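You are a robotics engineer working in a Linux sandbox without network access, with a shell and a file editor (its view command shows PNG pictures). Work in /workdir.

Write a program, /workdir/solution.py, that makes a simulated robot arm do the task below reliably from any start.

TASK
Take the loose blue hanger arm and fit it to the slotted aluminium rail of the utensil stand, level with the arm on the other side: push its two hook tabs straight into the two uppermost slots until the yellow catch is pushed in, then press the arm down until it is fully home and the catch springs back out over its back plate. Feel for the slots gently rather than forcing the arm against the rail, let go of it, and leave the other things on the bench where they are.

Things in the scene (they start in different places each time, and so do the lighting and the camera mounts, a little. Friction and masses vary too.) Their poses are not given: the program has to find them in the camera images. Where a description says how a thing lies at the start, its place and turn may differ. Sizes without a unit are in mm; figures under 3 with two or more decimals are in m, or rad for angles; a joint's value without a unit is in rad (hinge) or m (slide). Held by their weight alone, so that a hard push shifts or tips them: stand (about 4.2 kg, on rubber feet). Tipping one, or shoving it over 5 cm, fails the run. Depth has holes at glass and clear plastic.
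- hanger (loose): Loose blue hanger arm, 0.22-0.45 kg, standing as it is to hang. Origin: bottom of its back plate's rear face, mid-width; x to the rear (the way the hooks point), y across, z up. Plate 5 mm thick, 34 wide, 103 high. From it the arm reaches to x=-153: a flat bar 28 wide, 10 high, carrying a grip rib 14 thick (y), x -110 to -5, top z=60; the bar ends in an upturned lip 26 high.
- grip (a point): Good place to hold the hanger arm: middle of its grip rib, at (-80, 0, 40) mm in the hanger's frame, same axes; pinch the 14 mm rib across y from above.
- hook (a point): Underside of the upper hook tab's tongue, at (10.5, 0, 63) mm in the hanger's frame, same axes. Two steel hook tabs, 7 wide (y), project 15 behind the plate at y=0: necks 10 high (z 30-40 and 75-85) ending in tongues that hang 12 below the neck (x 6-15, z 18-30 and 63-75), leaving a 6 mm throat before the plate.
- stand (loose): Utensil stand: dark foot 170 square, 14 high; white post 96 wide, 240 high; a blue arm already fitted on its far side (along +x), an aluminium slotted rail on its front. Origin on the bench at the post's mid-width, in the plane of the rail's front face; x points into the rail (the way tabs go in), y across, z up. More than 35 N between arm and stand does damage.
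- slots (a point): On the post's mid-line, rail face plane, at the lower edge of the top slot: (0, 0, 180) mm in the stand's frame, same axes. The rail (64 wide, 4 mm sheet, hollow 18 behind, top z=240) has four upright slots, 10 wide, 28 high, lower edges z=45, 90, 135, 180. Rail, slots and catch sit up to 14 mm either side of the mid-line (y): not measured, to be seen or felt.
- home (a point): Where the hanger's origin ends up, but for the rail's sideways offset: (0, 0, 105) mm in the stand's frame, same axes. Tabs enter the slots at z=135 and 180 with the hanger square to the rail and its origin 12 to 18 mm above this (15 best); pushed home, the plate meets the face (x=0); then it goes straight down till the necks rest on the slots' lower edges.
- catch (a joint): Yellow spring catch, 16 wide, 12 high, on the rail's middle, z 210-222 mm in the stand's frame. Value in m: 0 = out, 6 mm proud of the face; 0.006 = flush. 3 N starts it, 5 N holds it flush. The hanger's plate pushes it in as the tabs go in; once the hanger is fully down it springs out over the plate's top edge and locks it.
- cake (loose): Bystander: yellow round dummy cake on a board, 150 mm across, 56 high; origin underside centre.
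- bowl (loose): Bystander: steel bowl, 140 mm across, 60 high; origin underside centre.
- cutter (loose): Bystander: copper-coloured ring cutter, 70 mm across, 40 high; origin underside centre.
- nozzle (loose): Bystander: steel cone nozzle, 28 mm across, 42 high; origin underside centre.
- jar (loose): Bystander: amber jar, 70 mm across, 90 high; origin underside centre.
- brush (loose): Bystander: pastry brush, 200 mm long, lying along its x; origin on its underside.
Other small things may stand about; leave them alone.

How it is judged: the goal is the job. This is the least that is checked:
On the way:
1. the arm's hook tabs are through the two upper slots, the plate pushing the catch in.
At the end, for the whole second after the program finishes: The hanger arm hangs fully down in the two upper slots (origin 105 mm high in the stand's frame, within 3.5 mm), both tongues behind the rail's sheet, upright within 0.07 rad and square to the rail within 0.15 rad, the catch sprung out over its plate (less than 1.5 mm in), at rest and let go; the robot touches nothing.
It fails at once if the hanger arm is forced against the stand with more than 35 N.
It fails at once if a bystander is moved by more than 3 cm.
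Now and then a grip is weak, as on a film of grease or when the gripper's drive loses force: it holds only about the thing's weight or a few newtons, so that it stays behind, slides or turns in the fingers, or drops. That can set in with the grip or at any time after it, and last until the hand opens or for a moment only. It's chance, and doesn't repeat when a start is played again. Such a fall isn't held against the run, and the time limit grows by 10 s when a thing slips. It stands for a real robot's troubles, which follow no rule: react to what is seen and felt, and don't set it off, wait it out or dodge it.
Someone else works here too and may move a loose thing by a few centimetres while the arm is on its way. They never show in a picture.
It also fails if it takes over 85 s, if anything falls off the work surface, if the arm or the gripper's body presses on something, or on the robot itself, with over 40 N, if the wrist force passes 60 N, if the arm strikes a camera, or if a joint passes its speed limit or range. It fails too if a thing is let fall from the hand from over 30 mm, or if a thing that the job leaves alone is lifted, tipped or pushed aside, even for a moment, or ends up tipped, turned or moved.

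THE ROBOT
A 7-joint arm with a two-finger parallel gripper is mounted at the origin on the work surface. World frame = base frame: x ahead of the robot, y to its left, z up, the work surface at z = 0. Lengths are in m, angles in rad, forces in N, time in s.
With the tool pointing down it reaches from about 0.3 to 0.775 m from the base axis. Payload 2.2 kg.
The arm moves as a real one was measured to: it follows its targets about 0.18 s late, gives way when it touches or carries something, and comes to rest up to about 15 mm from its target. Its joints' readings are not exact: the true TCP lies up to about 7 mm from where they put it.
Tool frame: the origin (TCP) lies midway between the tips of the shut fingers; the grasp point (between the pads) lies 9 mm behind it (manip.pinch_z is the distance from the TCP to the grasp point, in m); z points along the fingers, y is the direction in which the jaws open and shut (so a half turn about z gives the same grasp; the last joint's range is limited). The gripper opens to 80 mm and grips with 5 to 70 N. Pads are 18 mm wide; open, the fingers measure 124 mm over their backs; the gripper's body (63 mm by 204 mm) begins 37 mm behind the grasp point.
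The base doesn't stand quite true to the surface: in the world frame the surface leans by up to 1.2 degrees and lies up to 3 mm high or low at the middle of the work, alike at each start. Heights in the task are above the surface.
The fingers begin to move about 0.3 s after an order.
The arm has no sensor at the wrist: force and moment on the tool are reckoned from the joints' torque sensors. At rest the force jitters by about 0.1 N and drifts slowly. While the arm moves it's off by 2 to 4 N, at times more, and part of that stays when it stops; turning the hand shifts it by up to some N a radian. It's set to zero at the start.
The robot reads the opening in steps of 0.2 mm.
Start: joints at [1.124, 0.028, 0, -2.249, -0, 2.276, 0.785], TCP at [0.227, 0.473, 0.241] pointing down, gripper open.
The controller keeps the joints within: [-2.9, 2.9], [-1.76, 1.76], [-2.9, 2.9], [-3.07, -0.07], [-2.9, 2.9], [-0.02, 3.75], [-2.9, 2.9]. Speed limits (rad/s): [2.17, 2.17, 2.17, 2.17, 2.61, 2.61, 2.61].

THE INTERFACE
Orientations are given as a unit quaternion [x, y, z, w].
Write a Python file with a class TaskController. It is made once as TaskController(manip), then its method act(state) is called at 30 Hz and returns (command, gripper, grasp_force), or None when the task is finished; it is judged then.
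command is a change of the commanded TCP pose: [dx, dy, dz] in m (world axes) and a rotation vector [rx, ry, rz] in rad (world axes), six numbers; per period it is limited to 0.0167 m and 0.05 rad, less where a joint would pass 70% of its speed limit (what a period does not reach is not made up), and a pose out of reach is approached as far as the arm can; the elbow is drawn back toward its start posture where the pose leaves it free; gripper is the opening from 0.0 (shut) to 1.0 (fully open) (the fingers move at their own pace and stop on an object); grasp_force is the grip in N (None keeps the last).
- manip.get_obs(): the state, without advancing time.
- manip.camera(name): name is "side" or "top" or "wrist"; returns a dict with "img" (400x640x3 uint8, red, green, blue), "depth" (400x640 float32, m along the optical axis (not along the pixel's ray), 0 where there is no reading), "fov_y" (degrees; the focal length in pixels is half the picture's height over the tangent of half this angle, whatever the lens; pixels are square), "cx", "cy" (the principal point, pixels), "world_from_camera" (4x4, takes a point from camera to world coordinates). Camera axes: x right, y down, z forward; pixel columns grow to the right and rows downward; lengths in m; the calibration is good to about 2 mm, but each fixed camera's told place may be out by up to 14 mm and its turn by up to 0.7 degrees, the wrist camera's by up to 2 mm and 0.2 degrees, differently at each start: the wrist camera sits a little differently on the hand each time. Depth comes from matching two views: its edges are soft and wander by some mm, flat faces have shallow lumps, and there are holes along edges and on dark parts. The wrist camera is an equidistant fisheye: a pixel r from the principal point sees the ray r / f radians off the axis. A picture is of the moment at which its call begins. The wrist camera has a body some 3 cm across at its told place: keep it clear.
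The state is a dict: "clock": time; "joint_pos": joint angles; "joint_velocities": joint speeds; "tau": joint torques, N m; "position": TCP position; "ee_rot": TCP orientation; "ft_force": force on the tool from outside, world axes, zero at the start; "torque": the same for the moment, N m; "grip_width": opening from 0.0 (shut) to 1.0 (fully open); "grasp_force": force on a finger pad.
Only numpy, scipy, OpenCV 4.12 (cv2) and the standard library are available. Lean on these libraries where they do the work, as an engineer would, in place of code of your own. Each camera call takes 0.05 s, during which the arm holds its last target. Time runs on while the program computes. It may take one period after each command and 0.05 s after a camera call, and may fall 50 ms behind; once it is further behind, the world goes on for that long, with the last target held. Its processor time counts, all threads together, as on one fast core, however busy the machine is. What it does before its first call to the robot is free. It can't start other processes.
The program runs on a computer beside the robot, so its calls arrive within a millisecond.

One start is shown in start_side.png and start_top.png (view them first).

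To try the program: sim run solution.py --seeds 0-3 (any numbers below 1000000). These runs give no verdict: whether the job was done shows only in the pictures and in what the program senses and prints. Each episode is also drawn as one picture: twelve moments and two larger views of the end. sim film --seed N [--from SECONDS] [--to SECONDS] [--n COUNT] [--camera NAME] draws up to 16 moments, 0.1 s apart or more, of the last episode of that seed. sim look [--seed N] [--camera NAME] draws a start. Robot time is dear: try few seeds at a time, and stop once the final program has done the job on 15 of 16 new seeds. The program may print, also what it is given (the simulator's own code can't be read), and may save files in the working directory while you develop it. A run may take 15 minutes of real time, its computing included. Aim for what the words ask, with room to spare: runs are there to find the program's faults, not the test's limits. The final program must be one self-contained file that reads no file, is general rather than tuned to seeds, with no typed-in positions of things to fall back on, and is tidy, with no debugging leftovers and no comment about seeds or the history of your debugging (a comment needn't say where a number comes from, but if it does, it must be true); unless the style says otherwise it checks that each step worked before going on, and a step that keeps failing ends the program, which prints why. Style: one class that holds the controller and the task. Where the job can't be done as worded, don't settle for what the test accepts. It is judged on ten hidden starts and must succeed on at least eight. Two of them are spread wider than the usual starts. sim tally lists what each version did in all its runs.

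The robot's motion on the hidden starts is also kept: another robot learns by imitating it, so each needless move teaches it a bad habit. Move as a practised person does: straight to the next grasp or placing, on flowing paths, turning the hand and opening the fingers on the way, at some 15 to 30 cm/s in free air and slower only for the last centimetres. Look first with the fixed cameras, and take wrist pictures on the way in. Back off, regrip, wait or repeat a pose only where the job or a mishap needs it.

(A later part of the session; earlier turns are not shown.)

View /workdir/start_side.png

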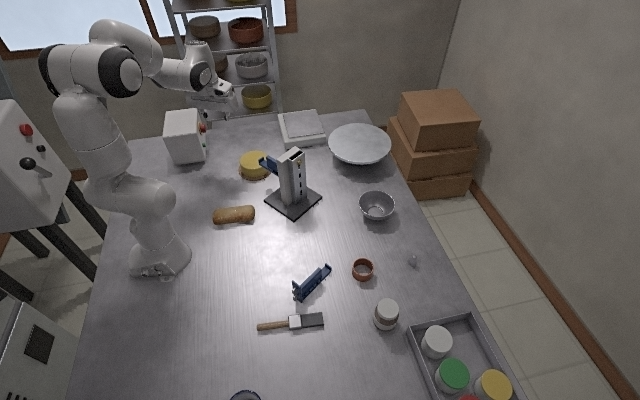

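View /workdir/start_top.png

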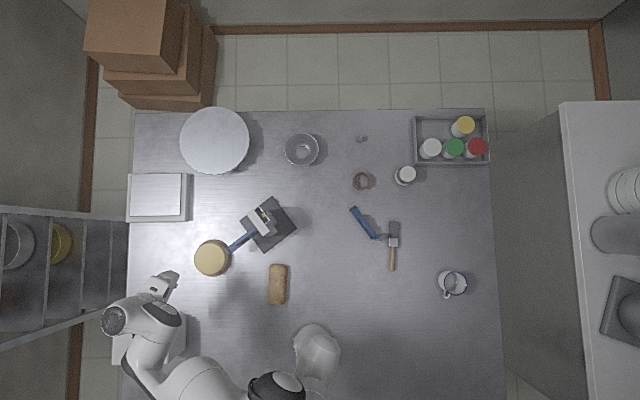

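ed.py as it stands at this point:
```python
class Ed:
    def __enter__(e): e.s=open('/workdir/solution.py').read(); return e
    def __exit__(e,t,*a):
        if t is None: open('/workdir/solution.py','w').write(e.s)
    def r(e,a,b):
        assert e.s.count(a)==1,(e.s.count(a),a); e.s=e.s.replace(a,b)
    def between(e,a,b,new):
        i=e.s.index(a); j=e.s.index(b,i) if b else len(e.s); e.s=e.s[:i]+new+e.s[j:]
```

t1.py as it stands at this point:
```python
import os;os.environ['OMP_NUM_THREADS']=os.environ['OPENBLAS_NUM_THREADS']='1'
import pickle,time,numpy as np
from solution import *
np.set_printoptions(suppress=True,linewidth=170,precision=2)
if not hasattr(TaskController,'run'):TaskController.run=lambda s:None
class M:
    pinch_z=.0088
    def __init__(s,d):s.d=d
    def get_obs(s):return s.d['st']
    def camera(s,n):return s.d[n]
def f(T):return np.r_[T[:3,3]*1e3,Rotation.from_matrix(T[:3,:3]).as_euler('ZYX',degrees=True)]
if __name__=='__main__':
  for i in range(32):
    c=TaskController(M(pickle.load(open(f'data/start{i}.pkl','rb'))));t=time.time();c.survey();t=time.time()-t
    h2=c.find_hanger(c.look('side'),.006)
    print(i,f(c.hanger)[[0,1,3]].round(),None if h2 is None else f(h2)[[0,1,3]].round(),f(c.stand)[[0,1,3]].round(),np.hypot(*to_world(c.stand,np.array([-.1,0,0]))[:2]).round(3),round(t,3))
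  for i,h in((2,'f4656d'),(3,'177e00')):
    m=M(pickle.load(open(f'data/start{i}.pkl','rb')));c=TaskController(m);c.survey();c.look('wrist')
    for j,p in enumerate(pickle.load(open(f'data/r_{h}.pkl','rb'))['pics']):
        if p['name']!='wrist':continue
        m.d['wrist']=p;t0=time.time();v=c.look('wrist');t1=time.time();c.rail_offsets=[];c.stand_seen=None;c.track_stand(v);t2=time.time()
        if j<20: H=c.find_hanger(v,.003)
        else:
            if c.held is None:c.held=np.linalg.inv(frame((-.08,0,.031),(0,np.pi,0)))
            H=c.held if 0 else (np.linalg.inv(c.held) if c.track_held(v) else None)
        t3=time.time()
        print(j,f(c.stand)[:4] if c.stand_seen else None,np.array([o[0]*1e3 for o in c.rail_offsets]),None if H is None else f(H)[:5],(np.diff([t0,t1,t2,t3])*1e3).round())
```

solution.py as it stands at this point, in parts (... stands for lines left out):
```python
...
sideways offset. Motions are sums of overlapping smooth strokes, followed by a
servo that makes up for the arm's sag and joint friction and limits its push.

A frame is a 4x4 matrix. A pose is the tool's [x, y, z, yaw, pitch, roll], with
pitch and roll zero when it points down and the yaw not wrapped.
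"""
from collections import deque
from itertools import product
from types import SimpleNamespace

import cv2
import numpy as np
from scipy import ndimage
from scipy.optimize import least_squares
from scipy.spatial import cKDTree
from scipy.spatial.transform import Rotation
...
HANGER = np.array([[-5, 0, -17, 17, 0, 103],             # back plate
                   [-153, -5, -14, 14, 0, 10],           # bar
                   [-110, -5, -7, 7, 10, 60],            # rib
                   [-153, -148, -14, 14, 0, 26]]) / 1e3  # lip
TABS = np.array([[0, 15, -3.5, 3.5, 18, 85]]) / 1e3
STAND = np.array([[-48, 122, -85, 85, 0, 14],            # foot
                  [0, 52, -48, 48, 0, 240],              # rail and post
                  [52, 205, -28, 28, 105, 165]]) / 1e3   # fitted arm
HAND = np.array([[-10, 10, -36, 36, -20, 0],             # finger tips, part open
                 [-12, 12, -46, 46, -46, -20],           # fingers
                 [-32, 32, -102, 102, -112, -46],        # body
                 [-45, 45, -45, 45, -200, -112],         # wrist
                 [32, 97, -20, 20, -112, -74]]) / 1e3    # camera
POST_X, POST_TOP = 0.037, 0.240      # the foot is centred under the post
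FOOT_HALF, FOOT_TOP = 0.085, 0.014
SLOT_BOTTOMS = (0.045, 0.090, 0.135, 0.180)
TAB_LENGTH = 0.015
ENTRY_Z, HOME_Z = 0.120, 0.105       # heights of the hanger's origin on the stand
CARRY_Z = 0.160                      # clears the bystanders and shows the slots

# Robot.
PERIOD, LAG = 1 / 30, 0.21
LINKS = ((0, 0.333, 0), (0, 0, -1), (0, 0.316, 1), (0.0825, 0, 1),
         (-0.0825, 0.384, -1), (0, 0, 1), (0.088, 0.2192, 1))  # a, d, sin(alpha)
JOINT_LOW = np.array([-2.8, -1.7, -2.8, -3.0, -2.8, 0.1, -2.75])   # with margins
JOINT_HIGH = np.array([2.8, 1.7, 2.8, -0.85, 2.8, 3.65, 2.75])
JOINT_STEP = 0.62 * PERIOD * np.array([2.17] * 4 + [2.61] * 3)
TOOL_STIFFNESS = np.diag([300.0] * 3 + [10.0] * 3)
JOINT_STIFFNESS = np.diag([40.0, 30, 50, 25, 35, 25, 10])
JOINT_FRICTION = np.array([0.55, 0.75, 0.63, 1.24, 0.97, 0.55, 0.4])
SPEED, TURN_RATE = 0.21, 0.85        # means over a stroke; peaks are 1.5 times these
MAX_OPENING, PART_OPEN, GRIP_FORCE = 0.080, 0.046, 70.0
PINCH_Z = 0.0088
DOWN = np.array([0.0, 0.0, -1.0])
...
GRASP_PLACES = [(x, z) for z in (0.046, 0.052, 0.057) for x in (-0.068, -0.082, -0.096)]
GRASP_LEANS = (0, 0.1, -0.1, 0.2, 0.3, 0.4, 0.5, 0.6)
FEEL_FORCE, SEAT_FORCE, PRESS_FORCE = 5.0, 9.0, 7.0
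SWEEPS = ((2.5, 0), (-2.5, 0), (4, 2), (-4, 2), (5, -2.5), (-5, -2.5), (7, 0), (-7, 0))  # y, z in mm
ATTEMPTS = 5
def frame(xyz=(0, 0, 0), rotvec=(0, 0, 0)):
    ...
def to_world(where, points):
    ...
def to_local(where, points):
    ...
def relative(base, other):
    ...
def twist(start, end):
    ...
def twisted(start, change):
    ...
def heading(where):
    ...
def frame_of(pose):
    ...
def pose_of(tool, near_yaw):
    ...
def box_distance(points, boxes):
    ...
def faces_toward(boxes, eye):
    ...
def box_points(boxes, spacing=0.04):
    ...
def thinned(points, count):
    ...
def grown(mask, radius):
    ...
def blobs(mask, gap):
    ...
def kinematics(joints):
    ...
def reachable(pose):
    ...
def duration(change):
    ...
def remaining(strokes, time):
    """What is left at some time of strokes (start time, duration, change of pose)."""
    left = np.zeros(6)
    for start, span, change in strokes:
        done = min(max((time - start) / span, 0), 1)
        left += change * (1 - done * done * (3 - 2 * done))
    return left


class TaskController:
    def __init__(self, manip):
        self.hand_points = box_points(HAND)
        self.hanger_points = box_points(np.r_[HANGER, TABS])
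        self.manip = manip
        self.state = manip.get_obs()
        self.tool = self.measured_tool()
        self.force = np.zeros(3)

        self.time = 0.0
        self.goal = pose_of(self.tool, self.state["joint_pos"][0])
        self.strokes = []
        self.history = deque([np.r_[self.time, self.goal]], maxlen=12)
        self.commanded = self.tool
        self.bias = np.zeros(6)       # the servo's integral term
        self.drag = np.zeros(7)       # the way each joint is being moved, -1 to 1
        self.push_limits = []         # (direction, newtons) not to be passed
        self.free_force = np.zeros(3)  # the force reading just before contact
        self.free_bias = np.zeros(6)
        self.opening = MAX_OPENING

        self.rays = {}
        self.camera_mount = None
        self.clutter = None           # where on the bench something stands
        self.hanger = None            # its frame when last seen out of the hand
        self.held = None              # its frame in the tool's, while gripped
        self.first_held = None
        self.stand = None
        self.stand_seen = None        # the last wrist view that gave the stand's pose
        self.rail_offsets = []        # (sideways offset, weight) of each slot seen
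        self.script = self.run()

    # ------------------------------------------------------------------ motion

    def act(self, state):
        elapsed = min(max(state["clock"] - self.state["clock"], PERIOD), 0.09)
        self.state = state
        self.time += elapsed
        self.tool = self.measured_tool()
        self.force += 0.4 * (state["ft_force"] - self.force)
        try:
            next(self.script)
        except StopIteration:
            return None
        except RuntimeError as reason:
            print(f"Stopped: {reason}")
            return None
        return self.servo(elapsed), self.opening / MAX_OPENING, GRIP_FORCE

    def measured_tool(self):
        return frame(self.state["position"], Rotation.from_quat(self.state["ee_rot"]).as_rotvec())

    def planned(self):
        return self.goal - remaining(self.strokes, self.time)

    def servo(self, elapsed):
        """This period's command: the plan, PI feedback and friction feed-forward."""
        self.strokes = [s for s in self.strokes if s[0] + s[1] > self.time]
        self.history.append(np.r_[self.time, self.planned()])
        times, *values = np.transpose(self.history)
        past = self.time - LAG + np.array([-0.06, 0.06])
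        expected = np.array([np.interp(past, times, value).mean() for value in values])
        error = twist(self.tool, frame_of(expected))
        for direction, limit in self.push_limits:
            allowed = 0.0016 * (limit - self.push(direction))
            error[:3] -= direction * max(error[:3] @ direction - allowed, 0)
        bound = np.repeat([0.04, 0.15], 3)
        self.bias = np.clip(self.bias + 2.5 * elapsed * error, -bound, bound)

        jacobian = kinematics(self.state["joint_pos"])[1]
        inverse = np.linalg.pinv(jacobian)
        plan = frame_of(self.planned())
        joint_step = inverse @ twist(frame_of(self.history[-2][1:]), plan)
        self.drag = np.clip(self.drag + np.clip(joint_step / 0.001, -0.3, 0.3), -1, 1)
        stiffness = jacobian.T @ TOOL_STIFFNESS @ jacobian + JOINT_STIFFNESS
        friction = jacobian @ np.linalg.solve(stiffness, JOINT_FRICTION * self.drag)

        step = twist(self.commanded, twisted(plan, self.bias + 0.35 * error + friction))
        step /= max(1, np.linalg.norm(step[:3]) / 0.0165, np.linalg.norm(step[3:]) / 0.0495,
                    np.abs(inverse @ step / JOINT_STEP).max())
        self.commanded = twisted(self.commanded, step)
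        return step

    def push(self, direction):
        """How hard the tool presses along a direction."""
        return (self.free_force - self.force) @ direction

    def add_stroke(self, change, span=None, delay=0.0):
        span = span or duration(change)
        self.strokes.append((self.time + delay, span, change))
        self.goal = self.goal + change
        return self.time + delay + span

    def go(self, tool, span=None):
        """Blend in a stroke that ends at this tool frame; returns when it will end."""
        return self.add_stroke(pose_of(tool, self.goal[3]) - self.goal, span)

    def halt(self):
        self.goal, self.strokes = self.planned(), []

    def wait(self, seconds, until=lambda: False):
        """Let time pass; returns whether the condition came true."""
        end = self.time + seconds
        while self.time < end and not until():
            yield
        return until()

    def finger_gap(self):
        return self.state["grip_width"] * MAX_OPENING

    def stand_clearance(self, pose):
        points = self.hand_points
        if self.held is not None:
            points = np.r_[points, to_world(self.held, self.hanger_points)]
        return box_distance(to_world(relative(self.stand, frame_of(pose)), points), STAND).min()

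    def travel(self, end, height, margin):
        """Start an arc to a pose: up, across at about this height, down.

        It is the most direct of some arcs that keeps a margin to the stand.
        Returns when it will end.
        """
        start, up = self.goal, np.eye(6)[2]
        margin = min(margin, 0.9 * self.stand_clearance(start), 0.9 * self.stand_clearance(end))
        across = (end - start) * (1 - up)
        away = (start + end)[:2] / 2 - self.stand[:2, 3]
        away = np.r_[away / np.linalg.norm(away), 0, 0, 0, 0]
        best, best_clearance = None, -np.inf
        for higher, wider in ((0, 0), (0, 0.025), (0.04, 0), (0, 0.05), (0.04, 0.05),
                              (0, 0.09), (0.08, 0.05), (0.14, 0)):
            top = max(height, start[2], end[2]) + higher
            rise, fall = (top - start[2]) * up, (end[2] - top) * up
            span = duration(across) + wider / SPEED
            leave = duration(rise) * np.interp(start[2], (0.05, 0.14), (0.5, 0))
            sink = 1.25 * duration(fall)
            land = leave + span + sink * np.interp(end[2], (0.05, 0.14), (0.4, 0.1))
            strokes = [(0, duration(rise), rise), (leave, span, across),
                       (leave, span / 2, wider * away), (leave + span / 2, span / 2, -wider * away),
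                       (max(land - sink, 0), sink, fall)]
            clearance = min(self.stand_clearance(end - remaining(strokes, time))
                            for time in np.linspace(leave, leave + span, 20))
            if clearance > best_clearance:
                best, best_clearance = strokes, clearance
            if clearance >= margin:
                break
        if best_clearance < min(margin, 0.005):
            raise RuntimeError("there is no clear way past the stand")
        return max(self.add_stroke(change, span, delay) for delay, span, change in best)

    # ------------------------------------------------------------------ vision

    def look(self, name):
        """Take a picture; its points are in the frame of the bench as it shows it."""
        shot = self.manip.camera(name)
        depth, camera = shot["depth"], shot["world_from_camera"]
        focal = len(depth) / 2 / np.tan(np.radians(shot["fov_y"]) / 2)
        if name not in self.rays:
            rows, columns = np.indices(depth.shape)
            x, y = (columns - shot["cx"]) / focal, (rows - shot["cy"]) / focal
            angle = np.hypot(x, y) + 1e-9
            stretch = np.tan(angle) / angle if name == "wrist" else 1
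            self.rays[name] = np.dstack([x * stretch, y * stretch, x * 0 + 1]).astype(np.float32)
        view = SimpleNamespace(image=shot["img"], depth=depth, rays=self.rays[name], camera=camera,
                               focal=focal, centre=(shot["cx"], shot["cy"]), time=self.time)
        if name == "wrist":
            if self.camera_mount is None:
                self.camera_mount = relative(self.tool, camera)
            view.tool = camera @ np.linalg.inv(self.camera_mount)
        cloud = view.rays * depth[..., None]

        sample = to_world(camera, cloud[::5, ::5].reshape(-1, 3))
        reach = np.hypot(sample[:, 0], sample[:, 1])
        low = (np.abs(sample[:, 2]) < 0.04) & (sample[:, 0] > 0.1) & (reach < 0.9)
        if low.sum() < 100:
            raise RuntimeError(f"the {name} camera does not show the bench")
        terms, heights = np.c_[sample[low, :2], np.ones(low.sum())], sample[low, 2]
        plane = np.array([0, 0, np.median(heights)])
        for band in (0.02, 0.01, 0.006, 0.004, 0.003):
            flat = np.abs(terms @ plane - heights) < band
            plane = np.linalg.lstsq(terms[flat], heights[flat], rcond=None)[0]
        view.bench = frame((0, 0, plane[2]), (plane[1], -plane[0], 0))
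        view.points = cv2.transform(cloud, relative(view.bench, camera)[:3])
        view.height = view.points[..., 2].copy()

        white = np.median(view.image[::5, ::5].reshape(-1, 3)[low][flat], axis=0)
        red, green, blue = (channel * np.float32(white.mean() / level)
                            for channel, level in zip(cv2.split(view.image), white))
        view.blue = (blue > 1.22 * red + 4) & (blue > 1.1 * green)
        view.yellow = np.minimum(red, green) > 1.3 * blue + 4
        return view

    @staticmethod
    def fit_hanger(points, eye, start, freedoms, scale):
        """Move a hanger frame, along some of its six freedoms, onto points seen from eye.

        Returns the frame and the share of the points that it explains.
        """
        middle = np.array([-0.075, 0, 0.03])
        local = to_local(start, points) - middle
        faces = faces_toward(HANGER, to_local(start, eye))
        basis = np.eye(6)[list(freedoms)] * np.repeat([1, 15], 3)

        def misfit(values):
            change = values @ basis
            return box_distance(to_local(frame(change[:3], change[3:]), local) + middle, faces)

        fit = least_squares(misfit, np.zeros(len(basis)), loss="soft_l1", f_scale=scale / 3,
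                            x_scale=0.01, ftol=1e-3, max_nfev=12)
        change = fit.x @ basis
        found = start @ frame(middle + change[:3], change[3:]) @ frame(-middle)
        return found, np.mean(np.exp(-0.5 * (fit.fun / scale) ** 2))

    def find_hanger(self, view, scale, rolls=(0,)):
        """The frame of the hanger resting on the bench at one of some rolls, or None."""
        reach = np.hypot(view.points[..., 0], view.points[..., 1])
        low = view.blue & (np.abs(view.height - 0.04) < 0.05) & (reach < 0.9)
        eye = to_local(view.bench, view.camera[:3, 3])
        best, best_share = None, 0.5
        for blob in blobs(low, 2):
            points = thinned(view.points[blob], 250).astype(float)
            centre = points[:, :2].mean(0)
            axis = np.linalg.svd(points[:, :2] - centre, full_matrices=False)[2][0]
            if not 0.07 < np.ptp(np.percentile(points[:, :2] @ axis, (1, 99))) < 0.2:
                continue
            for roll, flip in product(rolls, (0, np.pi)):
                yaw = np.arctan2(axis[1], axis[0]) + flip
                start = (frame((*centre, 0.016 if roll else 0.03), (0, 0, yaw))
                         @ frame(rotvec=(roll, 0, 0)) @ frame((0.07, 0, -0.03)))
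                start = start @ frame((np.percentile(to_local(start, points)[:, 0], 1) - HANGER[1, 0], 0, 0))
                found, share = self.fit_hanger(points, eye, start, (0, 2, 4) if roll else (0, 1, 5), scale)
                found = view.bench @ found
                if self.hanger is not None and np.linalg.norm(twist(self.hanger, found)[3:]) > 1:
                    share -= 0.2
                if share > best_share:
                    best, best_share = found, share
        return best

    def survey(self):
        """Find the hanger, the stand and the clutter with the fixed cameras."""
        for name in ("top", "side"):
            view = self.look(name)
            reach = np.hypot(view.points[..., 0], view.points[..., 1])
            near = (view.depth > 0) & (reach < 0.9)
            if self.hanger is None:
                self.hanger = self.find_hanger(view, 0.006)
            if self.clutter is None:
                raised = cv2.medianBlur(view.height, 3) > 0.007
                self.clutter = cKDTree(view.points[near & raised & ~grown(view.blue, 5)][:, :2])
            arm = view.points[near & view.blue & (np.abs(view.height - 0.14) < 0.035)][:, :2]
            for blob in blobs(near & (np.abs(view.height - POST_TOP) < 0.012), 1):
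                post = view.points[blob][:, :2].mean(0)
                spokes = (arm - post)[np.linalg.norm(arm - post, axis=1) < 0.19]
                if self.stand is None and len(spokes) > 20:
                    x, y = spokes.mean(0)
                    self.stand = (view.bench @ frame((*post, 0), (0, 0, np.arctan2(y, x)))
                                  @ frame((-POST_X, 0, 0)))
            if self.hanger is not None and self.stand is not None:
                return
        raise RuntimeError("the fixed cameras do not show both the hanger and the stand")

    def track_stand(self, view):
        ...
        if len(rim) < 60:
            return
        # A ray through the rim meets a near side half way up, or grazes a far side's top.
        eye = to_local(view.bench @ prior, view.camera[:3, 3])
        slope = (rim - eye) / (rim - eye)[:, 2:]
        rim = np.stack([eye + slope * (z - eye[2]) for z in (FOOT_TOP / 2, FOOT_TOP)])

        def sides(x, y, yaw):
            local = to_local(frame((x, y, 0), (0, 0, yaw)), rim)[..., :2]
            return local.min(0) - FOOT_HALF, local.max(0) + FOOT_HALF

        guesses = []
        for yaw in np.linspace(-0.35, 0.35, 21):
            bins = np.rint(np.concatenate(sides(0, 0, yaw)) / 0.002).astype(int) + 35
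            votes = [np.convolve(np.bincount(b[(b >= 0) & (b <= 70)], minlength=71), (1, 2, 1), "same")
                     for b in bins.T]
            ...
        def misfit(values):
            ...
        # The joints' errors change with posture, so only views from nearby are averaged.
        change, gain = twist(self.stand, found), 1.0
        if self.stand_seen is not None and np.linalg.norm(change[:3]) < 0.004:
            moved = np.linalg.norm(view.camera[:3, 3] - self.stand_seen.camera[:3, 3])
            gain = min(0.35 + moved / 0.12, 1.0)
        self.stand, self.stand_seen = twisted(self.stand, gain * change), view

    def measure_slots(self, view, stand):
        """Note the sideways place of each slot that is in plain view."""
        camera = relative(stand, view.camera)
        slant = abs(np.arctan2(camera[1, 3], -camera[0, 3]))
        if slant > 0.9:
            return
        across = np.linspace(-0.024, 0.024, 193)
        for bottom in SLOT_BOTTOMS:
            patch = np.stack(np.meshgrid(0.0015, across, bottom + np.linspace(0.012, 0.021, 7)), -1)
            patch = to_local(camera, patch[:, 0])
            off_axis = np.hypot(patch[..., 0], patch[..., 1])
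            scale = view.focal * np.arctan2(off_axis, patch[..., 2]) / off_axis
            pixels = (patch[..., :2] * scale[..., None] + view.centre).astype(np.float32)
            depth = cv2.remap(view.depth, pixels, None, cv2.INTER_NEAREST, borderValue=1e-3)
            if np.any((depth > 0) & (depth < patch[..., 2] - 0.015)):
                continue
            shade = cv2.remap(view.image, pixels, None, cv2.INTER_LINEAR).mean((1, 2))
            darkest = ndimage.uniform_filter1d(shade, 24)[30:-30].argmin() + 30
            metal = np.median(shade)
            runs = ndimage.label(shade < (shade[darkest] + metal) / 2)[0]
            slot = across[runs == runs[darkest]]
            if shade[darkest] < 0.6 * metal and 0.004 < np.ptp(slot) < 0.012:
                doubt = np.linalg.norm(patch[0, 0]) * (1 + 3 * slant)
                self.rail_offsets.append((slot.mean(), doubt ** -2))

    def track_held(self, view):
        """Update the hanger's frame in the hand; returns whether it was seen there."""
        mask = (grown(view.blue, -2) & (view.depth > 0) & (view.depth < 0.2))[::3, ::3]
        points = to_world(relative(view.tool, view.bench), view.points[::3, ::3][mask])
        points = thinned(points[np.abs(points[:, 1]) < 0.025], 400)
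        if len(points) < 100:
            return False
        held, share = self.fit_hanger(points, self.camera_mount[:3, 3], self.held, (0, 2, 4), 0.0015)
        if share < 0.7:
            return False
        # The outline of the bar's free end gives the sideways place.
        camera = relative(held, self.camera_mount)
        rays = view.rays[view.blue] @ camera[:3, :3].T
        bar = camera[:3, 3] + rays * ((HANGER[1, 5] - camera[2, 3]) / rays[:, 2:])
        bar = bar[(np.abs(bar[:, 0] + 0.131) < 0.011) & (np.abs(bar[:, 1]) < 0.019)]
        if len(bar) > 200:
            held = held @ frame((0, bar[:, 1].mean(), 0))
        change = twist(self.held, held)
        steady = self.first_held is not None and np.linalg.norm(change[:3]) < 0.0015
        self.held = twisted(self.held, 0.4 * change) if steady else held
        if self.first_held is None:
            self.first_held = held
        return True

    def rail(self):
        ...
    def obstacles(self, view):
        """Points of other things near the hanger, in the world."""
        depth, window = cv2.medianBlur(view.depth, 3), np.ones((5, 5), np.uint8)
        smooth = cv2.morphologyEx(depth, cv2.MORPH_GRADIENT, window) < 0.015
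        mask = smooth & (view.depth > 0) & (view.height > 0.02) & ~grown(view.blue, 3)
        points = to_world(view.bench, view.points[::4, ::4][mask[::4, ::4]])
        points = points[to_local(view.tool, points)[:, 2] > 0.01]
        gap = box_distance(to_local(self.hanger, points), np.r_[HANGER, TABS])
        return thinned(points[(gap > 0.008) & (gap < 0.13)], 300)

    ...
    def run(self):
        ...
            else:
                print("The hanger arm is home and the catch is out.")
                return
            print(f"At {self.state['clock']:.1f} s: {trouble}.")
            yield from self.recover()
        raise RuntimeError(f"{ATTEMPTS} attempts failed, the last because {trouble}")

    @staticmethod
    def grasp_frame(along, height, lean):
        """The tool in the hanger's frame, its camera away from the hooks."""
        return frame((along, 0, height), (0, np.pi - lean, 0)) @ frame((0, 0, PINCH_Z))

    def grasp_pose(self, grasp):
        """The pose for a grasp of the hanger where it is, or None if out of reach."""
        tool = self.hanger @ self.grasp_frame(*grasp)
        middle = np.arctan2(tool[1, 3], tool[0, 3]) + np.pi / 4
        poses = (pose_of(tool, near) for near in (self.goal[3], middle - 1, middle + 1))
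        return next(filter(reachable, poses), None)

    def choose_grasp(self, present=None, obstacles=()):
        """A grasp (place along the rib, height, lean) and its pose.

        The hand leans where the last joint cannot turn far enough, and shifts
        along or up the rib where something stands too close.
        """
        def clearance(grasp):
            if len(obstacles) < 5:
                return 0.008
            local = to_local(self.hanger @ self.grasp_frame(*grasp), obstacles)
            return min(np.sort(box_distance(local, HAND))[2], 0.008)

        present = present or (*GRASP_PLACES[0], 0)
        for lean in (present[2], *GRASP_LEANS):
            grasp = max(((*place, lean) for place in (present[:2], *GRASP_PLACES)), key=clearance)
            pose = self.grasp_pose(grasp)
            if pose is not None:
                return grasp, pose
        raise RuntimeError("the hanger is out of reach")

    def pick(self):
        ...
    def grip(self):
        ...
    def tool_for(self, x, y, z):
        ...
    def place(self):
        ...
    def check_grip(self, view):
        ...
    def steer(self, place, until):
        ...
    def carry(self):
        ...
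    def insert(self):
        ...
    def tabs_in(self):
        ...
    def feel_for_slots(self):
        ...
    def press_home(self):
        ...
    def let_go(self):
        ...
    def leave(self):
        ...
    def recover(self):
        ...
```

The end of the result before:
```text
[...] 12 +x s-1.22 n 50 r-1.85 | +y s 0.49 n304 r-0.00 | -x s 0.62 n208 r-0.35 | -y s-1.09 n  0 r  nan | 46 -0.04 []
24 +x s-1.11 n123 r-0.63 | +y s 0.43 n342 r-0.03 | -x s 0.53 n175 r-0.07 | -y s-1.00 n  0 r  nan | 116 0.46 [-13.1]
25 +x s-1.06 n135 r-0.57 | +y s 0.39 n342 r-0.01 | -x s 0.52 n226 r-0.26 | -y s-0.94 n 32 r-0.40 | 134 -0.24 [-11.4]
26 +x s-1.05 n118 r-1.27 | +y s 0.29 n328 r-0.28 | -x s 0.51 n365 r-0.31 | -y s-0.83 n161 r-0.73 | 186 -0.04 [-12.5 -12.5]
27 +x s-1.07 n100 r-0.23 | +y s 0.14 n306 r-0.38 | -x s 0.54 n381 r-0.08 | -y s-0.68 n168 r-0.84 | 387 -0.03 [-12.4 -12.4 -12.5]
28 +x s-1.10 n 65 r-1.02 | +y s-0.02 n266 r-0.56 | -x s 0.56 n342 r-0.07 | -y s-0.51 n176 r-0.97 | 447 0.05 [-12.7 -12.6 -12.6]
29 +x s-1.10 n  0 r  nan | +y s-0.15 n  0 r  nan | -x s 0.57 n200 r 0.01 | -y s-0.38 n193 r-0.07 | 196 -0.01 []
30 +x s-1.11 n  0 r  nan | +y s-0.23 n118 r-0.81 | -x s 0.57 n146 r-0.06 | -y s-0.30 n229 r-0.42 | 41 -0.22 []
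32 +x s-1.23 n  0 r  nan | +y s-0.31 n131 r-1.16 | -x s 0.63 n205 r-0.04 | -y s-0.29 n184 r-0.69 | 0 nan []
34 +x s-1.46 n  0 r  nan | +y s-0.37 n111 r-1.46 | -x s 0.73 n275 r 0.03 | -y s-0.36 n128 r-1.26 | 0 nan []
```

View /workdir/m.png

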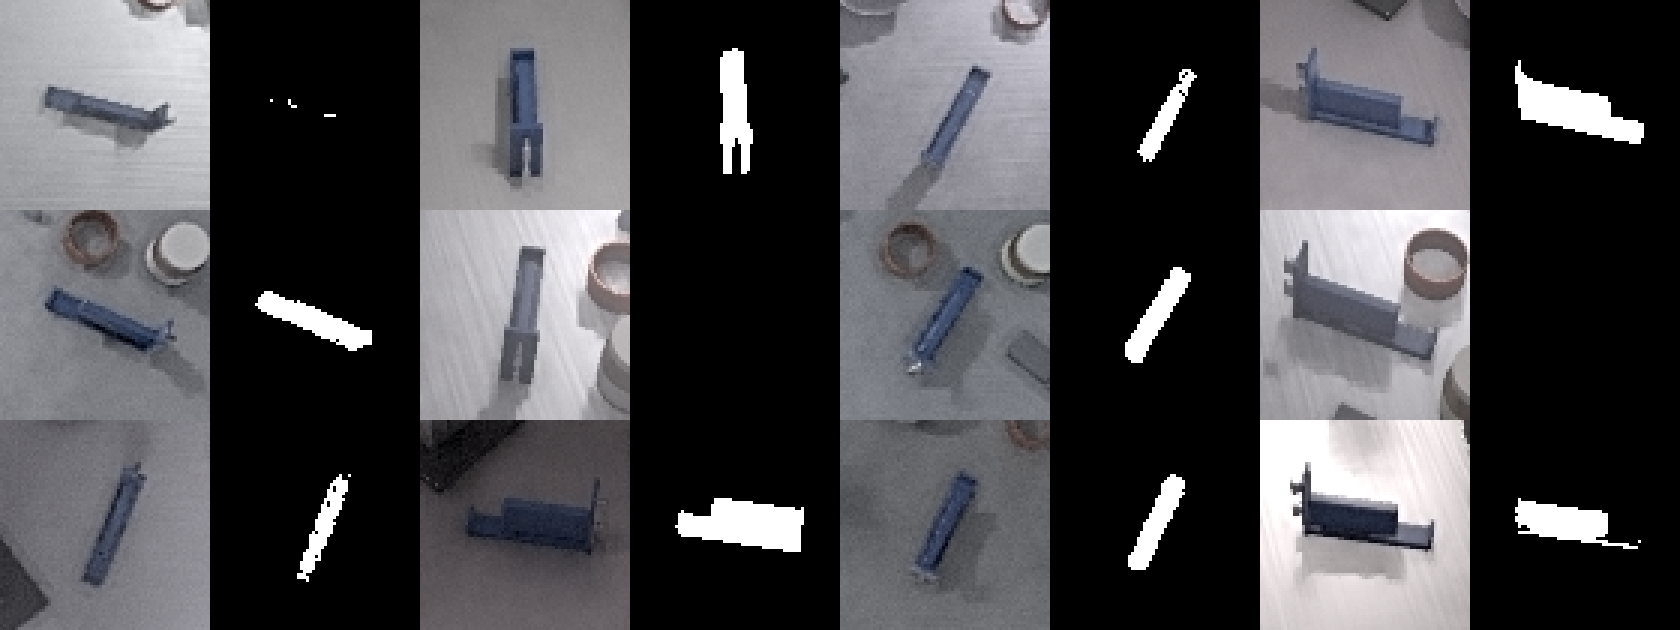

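```bash
cd /workdir; python3 - <<'E'
from ed import Ed
with Ed() as e:
    e.between("        red, green, blue = (","        return view",'''        red, green, blue = (channel * np.float32(white.mean() / level)
                            for channel, level in zip(cv2.split(cv2.blur(view.image, (3, 3))), white))
        view.raised = (depth > 0) & (cv2.medianBlur(view.height, 3) > 0.006)
        view.raised &= np.hypot(view.points[..., 0], view.points[..., 1]) < 0.9
        view.blue = view.raised & (blue > 1.2 * red + 3) & (blue > 1.08 * green)
        view.bluish = view.raised & (blue > 1.04 * red + 1) & (blue > green)  # blue under glare
        view.yellow = view.raised & (np.minimum(red, green) > 1.3 * blue + 4)
''')
    e.between("        reach = np.hypot(view.points[..., 0], view.points[..., 1])\n        low = view.blue","            centre = points",'''        low, eye = view.height < 0.11, to_local(view.bench, view.camera[:3, 3])
        best, best_share = None, 0.5
        for blob in chain(blobs(view.bluish & low, 1), blobs(view.blue & low, 2)):
            if best_share > 0.8:
                break
            points = thinned(view.points[blob], 250).astype(float)
''')
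    e.r("from itertools import product","from itertools import chain, product")
    e.r('''            axis = np.linalg.svd(points[:, :2] - centre, full_matrices=False)[2][0]
            if not 0.07 < np.ptp(np.percentile(points[:, :2] @ axis, (1, 99))) < 0.2:
                continue
''','''            axes = np.linalg.svd(points[:, :2] - centre, full_matrices=False)[2]
            length, width = np.ptp(np.percentile(points[:, :2] @ axes.T, (3, 97), axis=0), axis=0)
            if not (0.06 < length < 0.19 and width < 0.75 * length and np.median(points[:, 2]) < 0.075):
                continue
''')
    e.r("np.arctan2(axis[1], axis[0])","np.arctan2(axes[0, 1], axes[0, 0])")
    e.between("            reach = np.hypot(view.points[..., 0], view.points[..., 1])\n            near","                    self.stand = (view.bench",'''            if self.hanger is None:
                self.hanger = self.find_hanger(view, 0.007)
            if self.clutter is None:
                self.clutter = cKDTree(view.points[grown(view.raised, -1)][:, :2])
            arm = view.points[view.bluish & (np.abs(view.height - 0.142) < 0.033)][:, :2]
            for blob in blobs(view.raised & (np.abs(view.height - POST_TOP) < 0.012), 1):
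                post = view.points[blob][:, :2].mean(0)
                spokes = (arm - post)[np.abs(np.linalg.norm(arm - post, axis=1) - 0.12) < 0.07]
                if self.stand is None and len(spokes) > 20:
                    x, y = np.median(spokes / np.linalg.norm(spokes, axis=1)[:, None], axis=0)
''')
    e.r("        def sides(x, y, yaw):\n            local = to_local(frame((x, y, 0), (0, 0, yaw)), rim)[..., :2]\n            return local.min(0) - FOOT_HALF, local.max(0) + FOOT_HALF",
        "        def sides(x, y, yaw):\n            near, far = to_local(frame((x, y, 0), (0, 0, yaw)), rim)[..., :2]\n            return (np.minimum(near, far + FOOT_BEVEL) - FOOT_HALF,\n                    np.maximum(near, far - FOOT_BEVEL) + FOOT_HALF)")
    e.r("FOOT_HALF, FOOT_TOP = 0.085, 0.014","FOOT_HALF, FOOT_TOP, FOOT_BEVEL = 0.085, 0.014, 0.001")
    e.r("TAB_LENGTH = 0.015","CATCH_Z, TAB_LENGTH = 0.216, 0.015")
    e.between("    def measure_slots(","            darkest =",'''    @staticmethod
    def cross_section(view, where, xs, ys, zs):
        """A wrist picture's colours along the y axis of a frame, averaged over x and z.

        Returns None if the patch is hidden or out of the picture.
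        """
        patch = np.stack(np.meshgrid(xs, ys, zs), -1).reshape(len(ys), -1, 3)
        patch = to_world(relative(view.camera, where), patch)
        off_axis = np.hypot(patch[..., 0], patch[..., 1]) + 1e-9
        scale = view.focal * np.arctan2(off_axis, patch[..., 2]) / off_axis
        pixels = (patch[..., :2] * scale[..., None] + view.centre).astype(np.float32)
        depth = cv2.remap(view.depth, pixels, None, cv2.INTER_NEAREST, borderValue=1e-3)
        if patch[..., 2].min() < 0.03 or np.any((depth > 0) & (depth < patch[..., 2] - 0.015)):
            return None
        return cv2.remap(view.image, pixels, None, cv2.INTER_LINEAR).mean(1)

    def measure_slots(self, view, stand):
        """Note the sideways place of each slot that is in plain view."""
        eye = to_local(stand, view.camera[:3, 3])
        slant = abs(np.arctan2(eye[1], -eye[0]))
        across = np.linspace(-0.024, 0.024, 193)
        for bottom in SLOT_BOTTOMS:
            colours = self.cross_section(view, stand, 0.0015, across, bottom + np.linspace(0.012, 0.021, 7))
            if colours is None or slant > 0.9:
                continue
            shade = colours.mean(1)
''')
    e.r("np.linalg.norm(patch[0, 0]) * (1 + 3 * slant)","np.linalg.norm(eye) * (1 + 3 * slant)")
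    e.between("        mask = (grown(view.blue, -2)","        if len(points) < 100",'''        close = ((view.depth > 0) & (view.depth < 0.2))[::3, ::3]
        points = to_world(relative(view.tool, view.bench), view.points[::3, ::3][close])
        x, y, z = points.T
        off_hand = (z > -0.042) & (np.abs(y) < np.where((x > 0.016) | (z > 0.005), 0.012, 0.005))
        points = thinned(points[off_hand], 400)
''')
    e.between("        # The outline of the bar's","        change = twist(self.held, held)",'''        # The two edges of the bar's free end give the sideways place.
        across = np.linspace(-0.018, 0.018, 361)
        colours = self.cross_section(view, view.tool @ held, np.linspace(-0.14, -0.12, 30), across, HANGER[1, 5])
        if colours is not None:
            edge = np.linalg.norm(ndimage.gaussian_filter1d(colours, 3, axis=0, order=1), axis=1)
            held = held @ frame((0, across[140 + np.argmax(edge[:-280] * edge[280:])], 0))
''')
    e.r("mask = smooth & (view.depth > 0) & (view.height > 0.02)","mask = smooth & view.raised & (view.height > 0.02)")
    e.r("        return best\n\n    def survey","        self.dbg_share = best_share\n        return best\n\n    def survey")
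    e.r("        if share < 0.7:","        self.dbg_share = share\n        if share < 0.7:")
s=open('t1.py').read()
s=s.replace("h2=c.find_hanger(c.look('side'),.006)","s1=c.dbg_share;h1=c.hanger;c.hanger=None;h2=c.find_hanger(c.look('side'),.007);c.hanger=h1").replace("round(t,3))","round(t,3),round(s1,2),round(c.dbg_share,2))").replace("*1e3).round())","*1e3).round(),round(c.dbg_share,2))")
s=s.replace("            H=c.held if 0","            c.first_held=None;H=c.held if 0")
open('t1.py','w').write(s)
E
python3 t1.py
```

```text
0 [606. -85.  54.] [586. -79.  58.] [610. 129. 118.] 0.659 0.078 0.85 0.88
1 [ 612. -198.    9.] [ 617. -215.   13.] [668. 161. 146.] 0.759 0.03 0.82 0.83
2 [492. -91. 156.] [490. -72. 155.] [641. 175. 122.] 0.699 0.067 0.8 0.81
3 [ 425. -121. -166.] [ 429. -102. -170.] [580. 231. 135.] 0.671 0.039 0.81 0.86
4 [ 445. -146. -124.] [ 453. -152. -119.] [523. 179. 120.] 0.58 0.032 0.82 0.85
5 [ 498. -224. -160.] [ 495. -223. -156.] [530. 166. 126.] 0.594 0.082 0.82 0.81
6 [598. -82. -19.] [601. -75. -23.] [465. 106. 130.] 0.53 0.065 0.81 0.9
7 [ 511. -107.  -55.] [ 500. -100.  -59.] [638. 187. 141.] 0.727 0.032 0.81 0.83
8 [578. -95.  37.] [575. -97.  37.] [546. 166. 140.] 0.63 0.058 0.83 0.81
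9 [ 473. -127. -165.] [ 452. -120. -162.] [511. 276. 139.] 0.623 0.031 0.8 0.86
10 [ 651. -216.  -18.] [ 653. -191.  -13.] [698. 100. 121.] 0.75 0.064 0.84 0.81
11 [ 525. -276. -115.] [ 539. -269. -116.] [555. 118. 146.] 0.641 0.034 0.82 0.82
12 [604. -85.  73.] [ 582.  110. -136.] [643. 187. 122.] 0.703 0.039 0.84 0.91
13 [ 612. -199. -137.] [ 585. -209. -135.] [607. 134. 126.] 0.667 0.04 0.82 0.8
14 [ 432. -110. -175.] [ 431. -117. -175.] [571.  79. 142.] 0.65 0.038 0.81 0.8
15 [ 502. -240. -102.] [480. 272. 117.] [597. 180. 119.] 0.652 0.04 0.86 0.8
16 [ 534. -248.  -68.] [ 549. -244.  -67.] [612. 200. 129.] 0.686 0.066 0.82 0.81
17 [476. -89. 147.] [ 481. -101.  149.] [534.  93. 128.] 0.596 0.042 0.81 0.93
18 [ 416. -189. -174.] [ 410. -175. -175.] [608. 140. 117.] 0.656 0.038 0.82 0.85
19 [ 501. -271. -141.] [ 497. -281. -139.] [572. 247. 120.] 0.643 0.037 0.83 0.83
20 [ 534. -178.   28.] [ 543. -169.   26.] [621.  76. 133.] 0.688 0.045 0.81 0.81
21 [ 481. -147. -139.] [ 458. -167. -135.] [546. 238. 120.] 0.614 0.082 0.85 0.82
22 [ 565. -326. -117.] [ 565. -323. -114.] [608. 212. 137.] 0.696 0.039 0.82 0.66
23 [ 659. -171.   -7.] [ 647. -164.   -7.] [565. 258. 139.] 0.669 0.049 0.84 0.93
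24 [439.  12. 136.] [446. -13. 137.] [474. 291. 132.] 0.583 0.081 0.79 0.87
25 [482. -72. 150.] [487. -59. 148.] [631. 125. 130.] 0.696 0.058 0.78 0.94
26 [ 537. -302.  -46.] [ 561. -302.  -48.] [621. 123. 137.] 0.696 0.073 0.86 0.83
27 [ 599. -149.   44.] [ 590. -140.   40.] [621.  88. 127.] 0.682 0.067 0.85 0.85
28 [ 599. -280.  -77.] [ 590. -290.  -83.] [642. 130. 120.] 0.693 0.038 0.84 0.81
29 [ 497. -235.  147.] [ 489. -225.  146.] [542. 220. 127.] 0.619 0.036 0.81 0.89
30 [ 482. -190.  -97.] [ 498. -189.  -95.] [564. 214. 134.] 0.65 0.037 0.85 0.79
31 [ 575. -191.   98.] [ 541. -197.   99.] [644.  42. 130.] 0.71 0.042 0.8 0.82
2 [638.27 172.25  13.36 120.37] [] None [ 5.  7. 19.] 0.5
3 [637.92 172.91  13.29 120.35] [] [491.13 -57.31   4.66 148.32   0.43] [ 5.  7. 33.] 0.69
4 [638.53 172.13  13.68 120.15] [] [485.99 -85.68   4.37 153.49   0.65] [ 5.  6. 26.] 0.8
5 [639.28 169.44  14.   119.66] [] [486.02 -87.89   5.13 154.19   0.76] [ 5.  6. 46.] 0.79
6 [639.23 169.3   13.81 119.86] [] [486.52 -89.55   5.68 154.2    0.85] [ 5.  6. 38.] 0.82
7 [638.88 167.23  12.59 119.69] [] [486.73 -90.89   5.8  154.36   0.91] [ 5.  6. 46.] 0.83
8 [637.79 165.77  10.41 119.64] [] [484.61 -93.7    5.18 155.58   0.96] [ 5.  6. 23.] 0.81
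9 [636.8  164.53   7.5  119.79] [] [485.64 -95.56   3.94 155.     0.89] [ 5.  6. 31.] 0.86
10 [634.86 163.62   3.57 119.66] [0.75 0.63 0.75 0.75] [481.43 -94.58   1.75 154.3    0.77] [ 5.  8. 34.] 0.85
11 [633.45 164.39   2.34 119.86] [1.38 1.5  1.5 ] [480.48 -94.26   1.04 155.05   0.69] [ 5.  8. 15.] 0.87
12 [632.   167.09   2.4  120.26] [1.75] [479.95 -92.03   0.98 154.88   0.65] [ 5.  7. 12.] 0.87
13 [631.28 168.53   2.63 120.1 ] [1.75] [ 496.26 -100.92    1.22  155.75    0.65] [ 5.  7. 15.] 0.89
14 [631.43 168.34   2.55 120.25] [2.] [496.88 -99.93   1.18 155.36   0.64] [ 5.  7. 16.] 0.93
15 [631.33 168.62   2.4  120.26] [2.] [ 496.35 -100.85    1.07  155.7     0.63] [ 5.  7. 14.] 0.9
16 [630.28 169.35   2.49 120.66] [] [496.23 -99.15   0.93 155.27   0.62] [ 6.  6. 13.] 0.86
17 None [] [496.32 -97.16   1.1  155.31   0.62] [ 6.  5. 13.] 0.92
18 None [] [495.98 -97.12   1.01 155.57   0.61] [ 5.  6. 11.] 0.93
19 None [] [495.93 -97.95   0.98 156.01   0.61] [ 6.  6. 11.] 0.94
20 None [] None [ 5.  5. 10.] 0.49
21 None [] None [ 6.  5. 10.] 0.49
22 None [] None [6. 5. 8.] 0.65
23 [631.38 168.59   2.17 119.89] [] [-81.36  -0.2   30.25 180.     0.66] [5. 7. 8.] 0.87
24 [632.74 166.89   1.66 120.11] [2.75 2.62] [-81.45  -0.2   30.4  180.     0.97] [5. 7. 5.] 0.9
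25 [633.24 166.46   1.81 119.99] [2.5  2.38] [-81.31  -0.2   30.59 180.     1.1 ] [5. 7. 5.] 0.91
26 [633.25 166.1    2.3  119.95] [1.38 1.38 1.5 ] [-81.33  -0.2   30.49 180.     1.04] [5. 7. 5.] 0.91
27 [633.83 166.53   3.08 119.96] [1.   1.13 1.  ] [-81.37  -0.3   30.41 180.     0.91] [5. 7. 5.] 0.9
28 [634.97 167.22   3.7  119.68] [1.75] [-81.35  -0.3   30.48 180.     0.94] [5. 6. 6.] 0.9
29 [636.34 167.81   4.15 119.55] [] [-81.32  -0.3   30.49 180.     1.09] [5. 6. 6.] 0.91
30 [636.39 167.87   4.32 119.96] [] [-81.27  -0.3   30.55 180.     1.18] [5. 6. 6.] 0.91
31 [636.58 168.     4.29 119.74] [] [-81.39  -0.3   30.47 180.     0.9 ] [5. 6. 6.] 0.92
32 [635.83 168.57   4.45 119.83] [] [-81.32  -0.3   30.53 180.     0.97] [5. 6. 6.] 0.91
33 [635.51 169.93   4.78 120.  ] [] [-81.28  -0.3   30.33 180.     0.73] [5. 6. 6.] 0.86
34 [635.32 169.86   4.79 120.2 ] [] [-81.27  -0.3   30.47 180.     0.74] [5. 6. 4.] 0.82
35 [635.45 170.03   4.86 120.1 ] [] [-81.31  -0.3   30.46 180.     0.62] [5. 6. 4.] 0.81
2 [588.13 246.76  13.87 133.86] [] [432.32 -45.82   4.02 167.3    0.8 ] [ 5.  7. 34.] 0.7
3 [588.22 246.67  13.88 133.81] [] [430.96 -42.24   4.05 165.92   0.76] [ 5.  6. 34.] 0.68
4 [588.7  246.89  14.29 133.94] [] [ 431.91 -102.06    3.15 -169.26    1.39] [ 5.  6. 54.] 0.76
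5 [590.48 245.27  14.71 134.03] [] [ 434.77 -103.89    4.07 -168.22    1.44] [ 5.  7. 21.] 0.8
6 [590.43 244.22  14.47 134.  ] [] [ 428.58 -108.51    4.42 -167.87    1.42] [ 5.  7. 20.] 0.8
7 [590.41 242.6   13.69 133.8 ] [] [ 429.57 -109.01    4.86 -167.96    1.37] [ 5.  7. 31.] 0.84
8 [589.74 240.31  11.97 134.2 ] [] [ 428.49 -111.3     4.84 -168.22    1.25] [ 5.  6. 12.] 0.81
9 [589.11 238.91   9.56 134.28] [] [ 428.92 -114.01    4.33 -167.36    1.08] [ 5.  6. 17.] 0.86
10 [587.32 236.47   6.14 134.22] [] [ 428.05 -115.7     2.98 -167.55    0.83] [ 5.  6. 15.] 0.87
11 [585.86 236.78   4.95 134.16] [-12.62 -12.75] [ 414.17  -93.      2.2  -168.06    0.72] [ 5.  7. 14.] 0.8
12 [583.48 239.33   4.95 134.51] [] [ 413.17  -92.03    2.05 -167.11    0.69] [ 6.  7. 16.] 0.9
13 [583.25 240.37   5.24 134.09] [] [ 412.82  -90.13    2.07 -167.58    0.69] [ 6.  6. 16.] 0.9
14 [582.97 240.37   5.12 134.2 ] [] [ 413.04  -90.87    2.02 -167.      0.68] [ 6.  6. 17.] 0.94
15 [582.84 240.78   5.22 134.24] [] [ 413.05  -90.71    2.02 -167.      0.69] [ 6.  6. 17.] 0.92
16 [582.58 241.97   6.19 134.68] [] [ 413.22  -90.01    2.23 -166.44    0.76] [ 6.  6. 19.] 0.87
17 None [] [ 412.67  -87.95    2.17 -167.27    0.81] [ 6.  1. 11.] 0.88
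18 None [] [ 412.58  -87.99    2.12 -167.16    0.8 ] [ 6.  1. 17.] 0.92
19 None [] [ 413.03  -89.32    2.09 -166.56    0.8 ] [ 6.  1. 16.] 0.93
20 None [] None [ 6.  1. 10.] 0.54
21 None [] None [6. 1. 9.] 0.54
22 None [] None [6. 1. 7.] 0.66
23 [583.26 240.83   5.91 133.85] [] [-79.05  -0.5   29.97 180.     0.46] [6. 6. 8.] 0.84
24 [584.05 238.86   5.39 134.18] [-13.37] [-79.23  -0.5   29.99 180.     0.5 ] [6. 7. 6.] 0.89
25 [584.91 238.63   5.46 133.91] [-11.38] [-79.28  -0.5   29.9  180.     0.44] [6. 8. 6.] 0.91
26 [585.61 238.9    6.   134.13] [-12.38 -12.5 ] [-79.13  -0.6   29.98 180.     0.49] [6. 8. 6.] 0.91
27 [586.47 239.35   6.63 133.91] [-12.12 -12.12 -12.25] [-79.19  -0.6   30.07 180.     0.48] [5. 8. 6.] 0.91
28 [587.48 239.42   6.94 134.08] [-12.38 -12.37 -12.25] [-79.12  -0.6   29.97 180.     0.41] [5. 8. 6.] 0.91
29 [588.19 239.46   6.95 133.7 ] [] [-79.14  -0.5   30.09 180.     0.55] [5. 7. 6.] 0.9
30 [588.63 240.21   6.88 133.81] [] [-79.18  -0.5   30.07 180.     0.47] [5. 6. 6.] 0.91
31 [589.44 239.95   6.75 134.02] [] [-79.13  -0.5   30.05 180.     0.45] [5. 6. 6.] 0.91
32 [588.76 240.31   6.85 133.98] [] [-79.07  -0.5   30.18 180.     0.61] [5. 6. 6.] 0.91
33 [588.02 241.52   7.11 134.09] [] [-79.04  -0.6   30.09 180.     0.22] [5. 6. 6.] 0.83
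34 [587.59 241.95   7.13 134.18] [] [-78.98  -0.6   30.04 180.     0.2 ] [5. 7. 5.] 0.81
35 [587.65 242.01   7.17 134.33] [] [-79.07  -0.6   30.09 180.     0.24] [5. 7. 5.] 0.81
```

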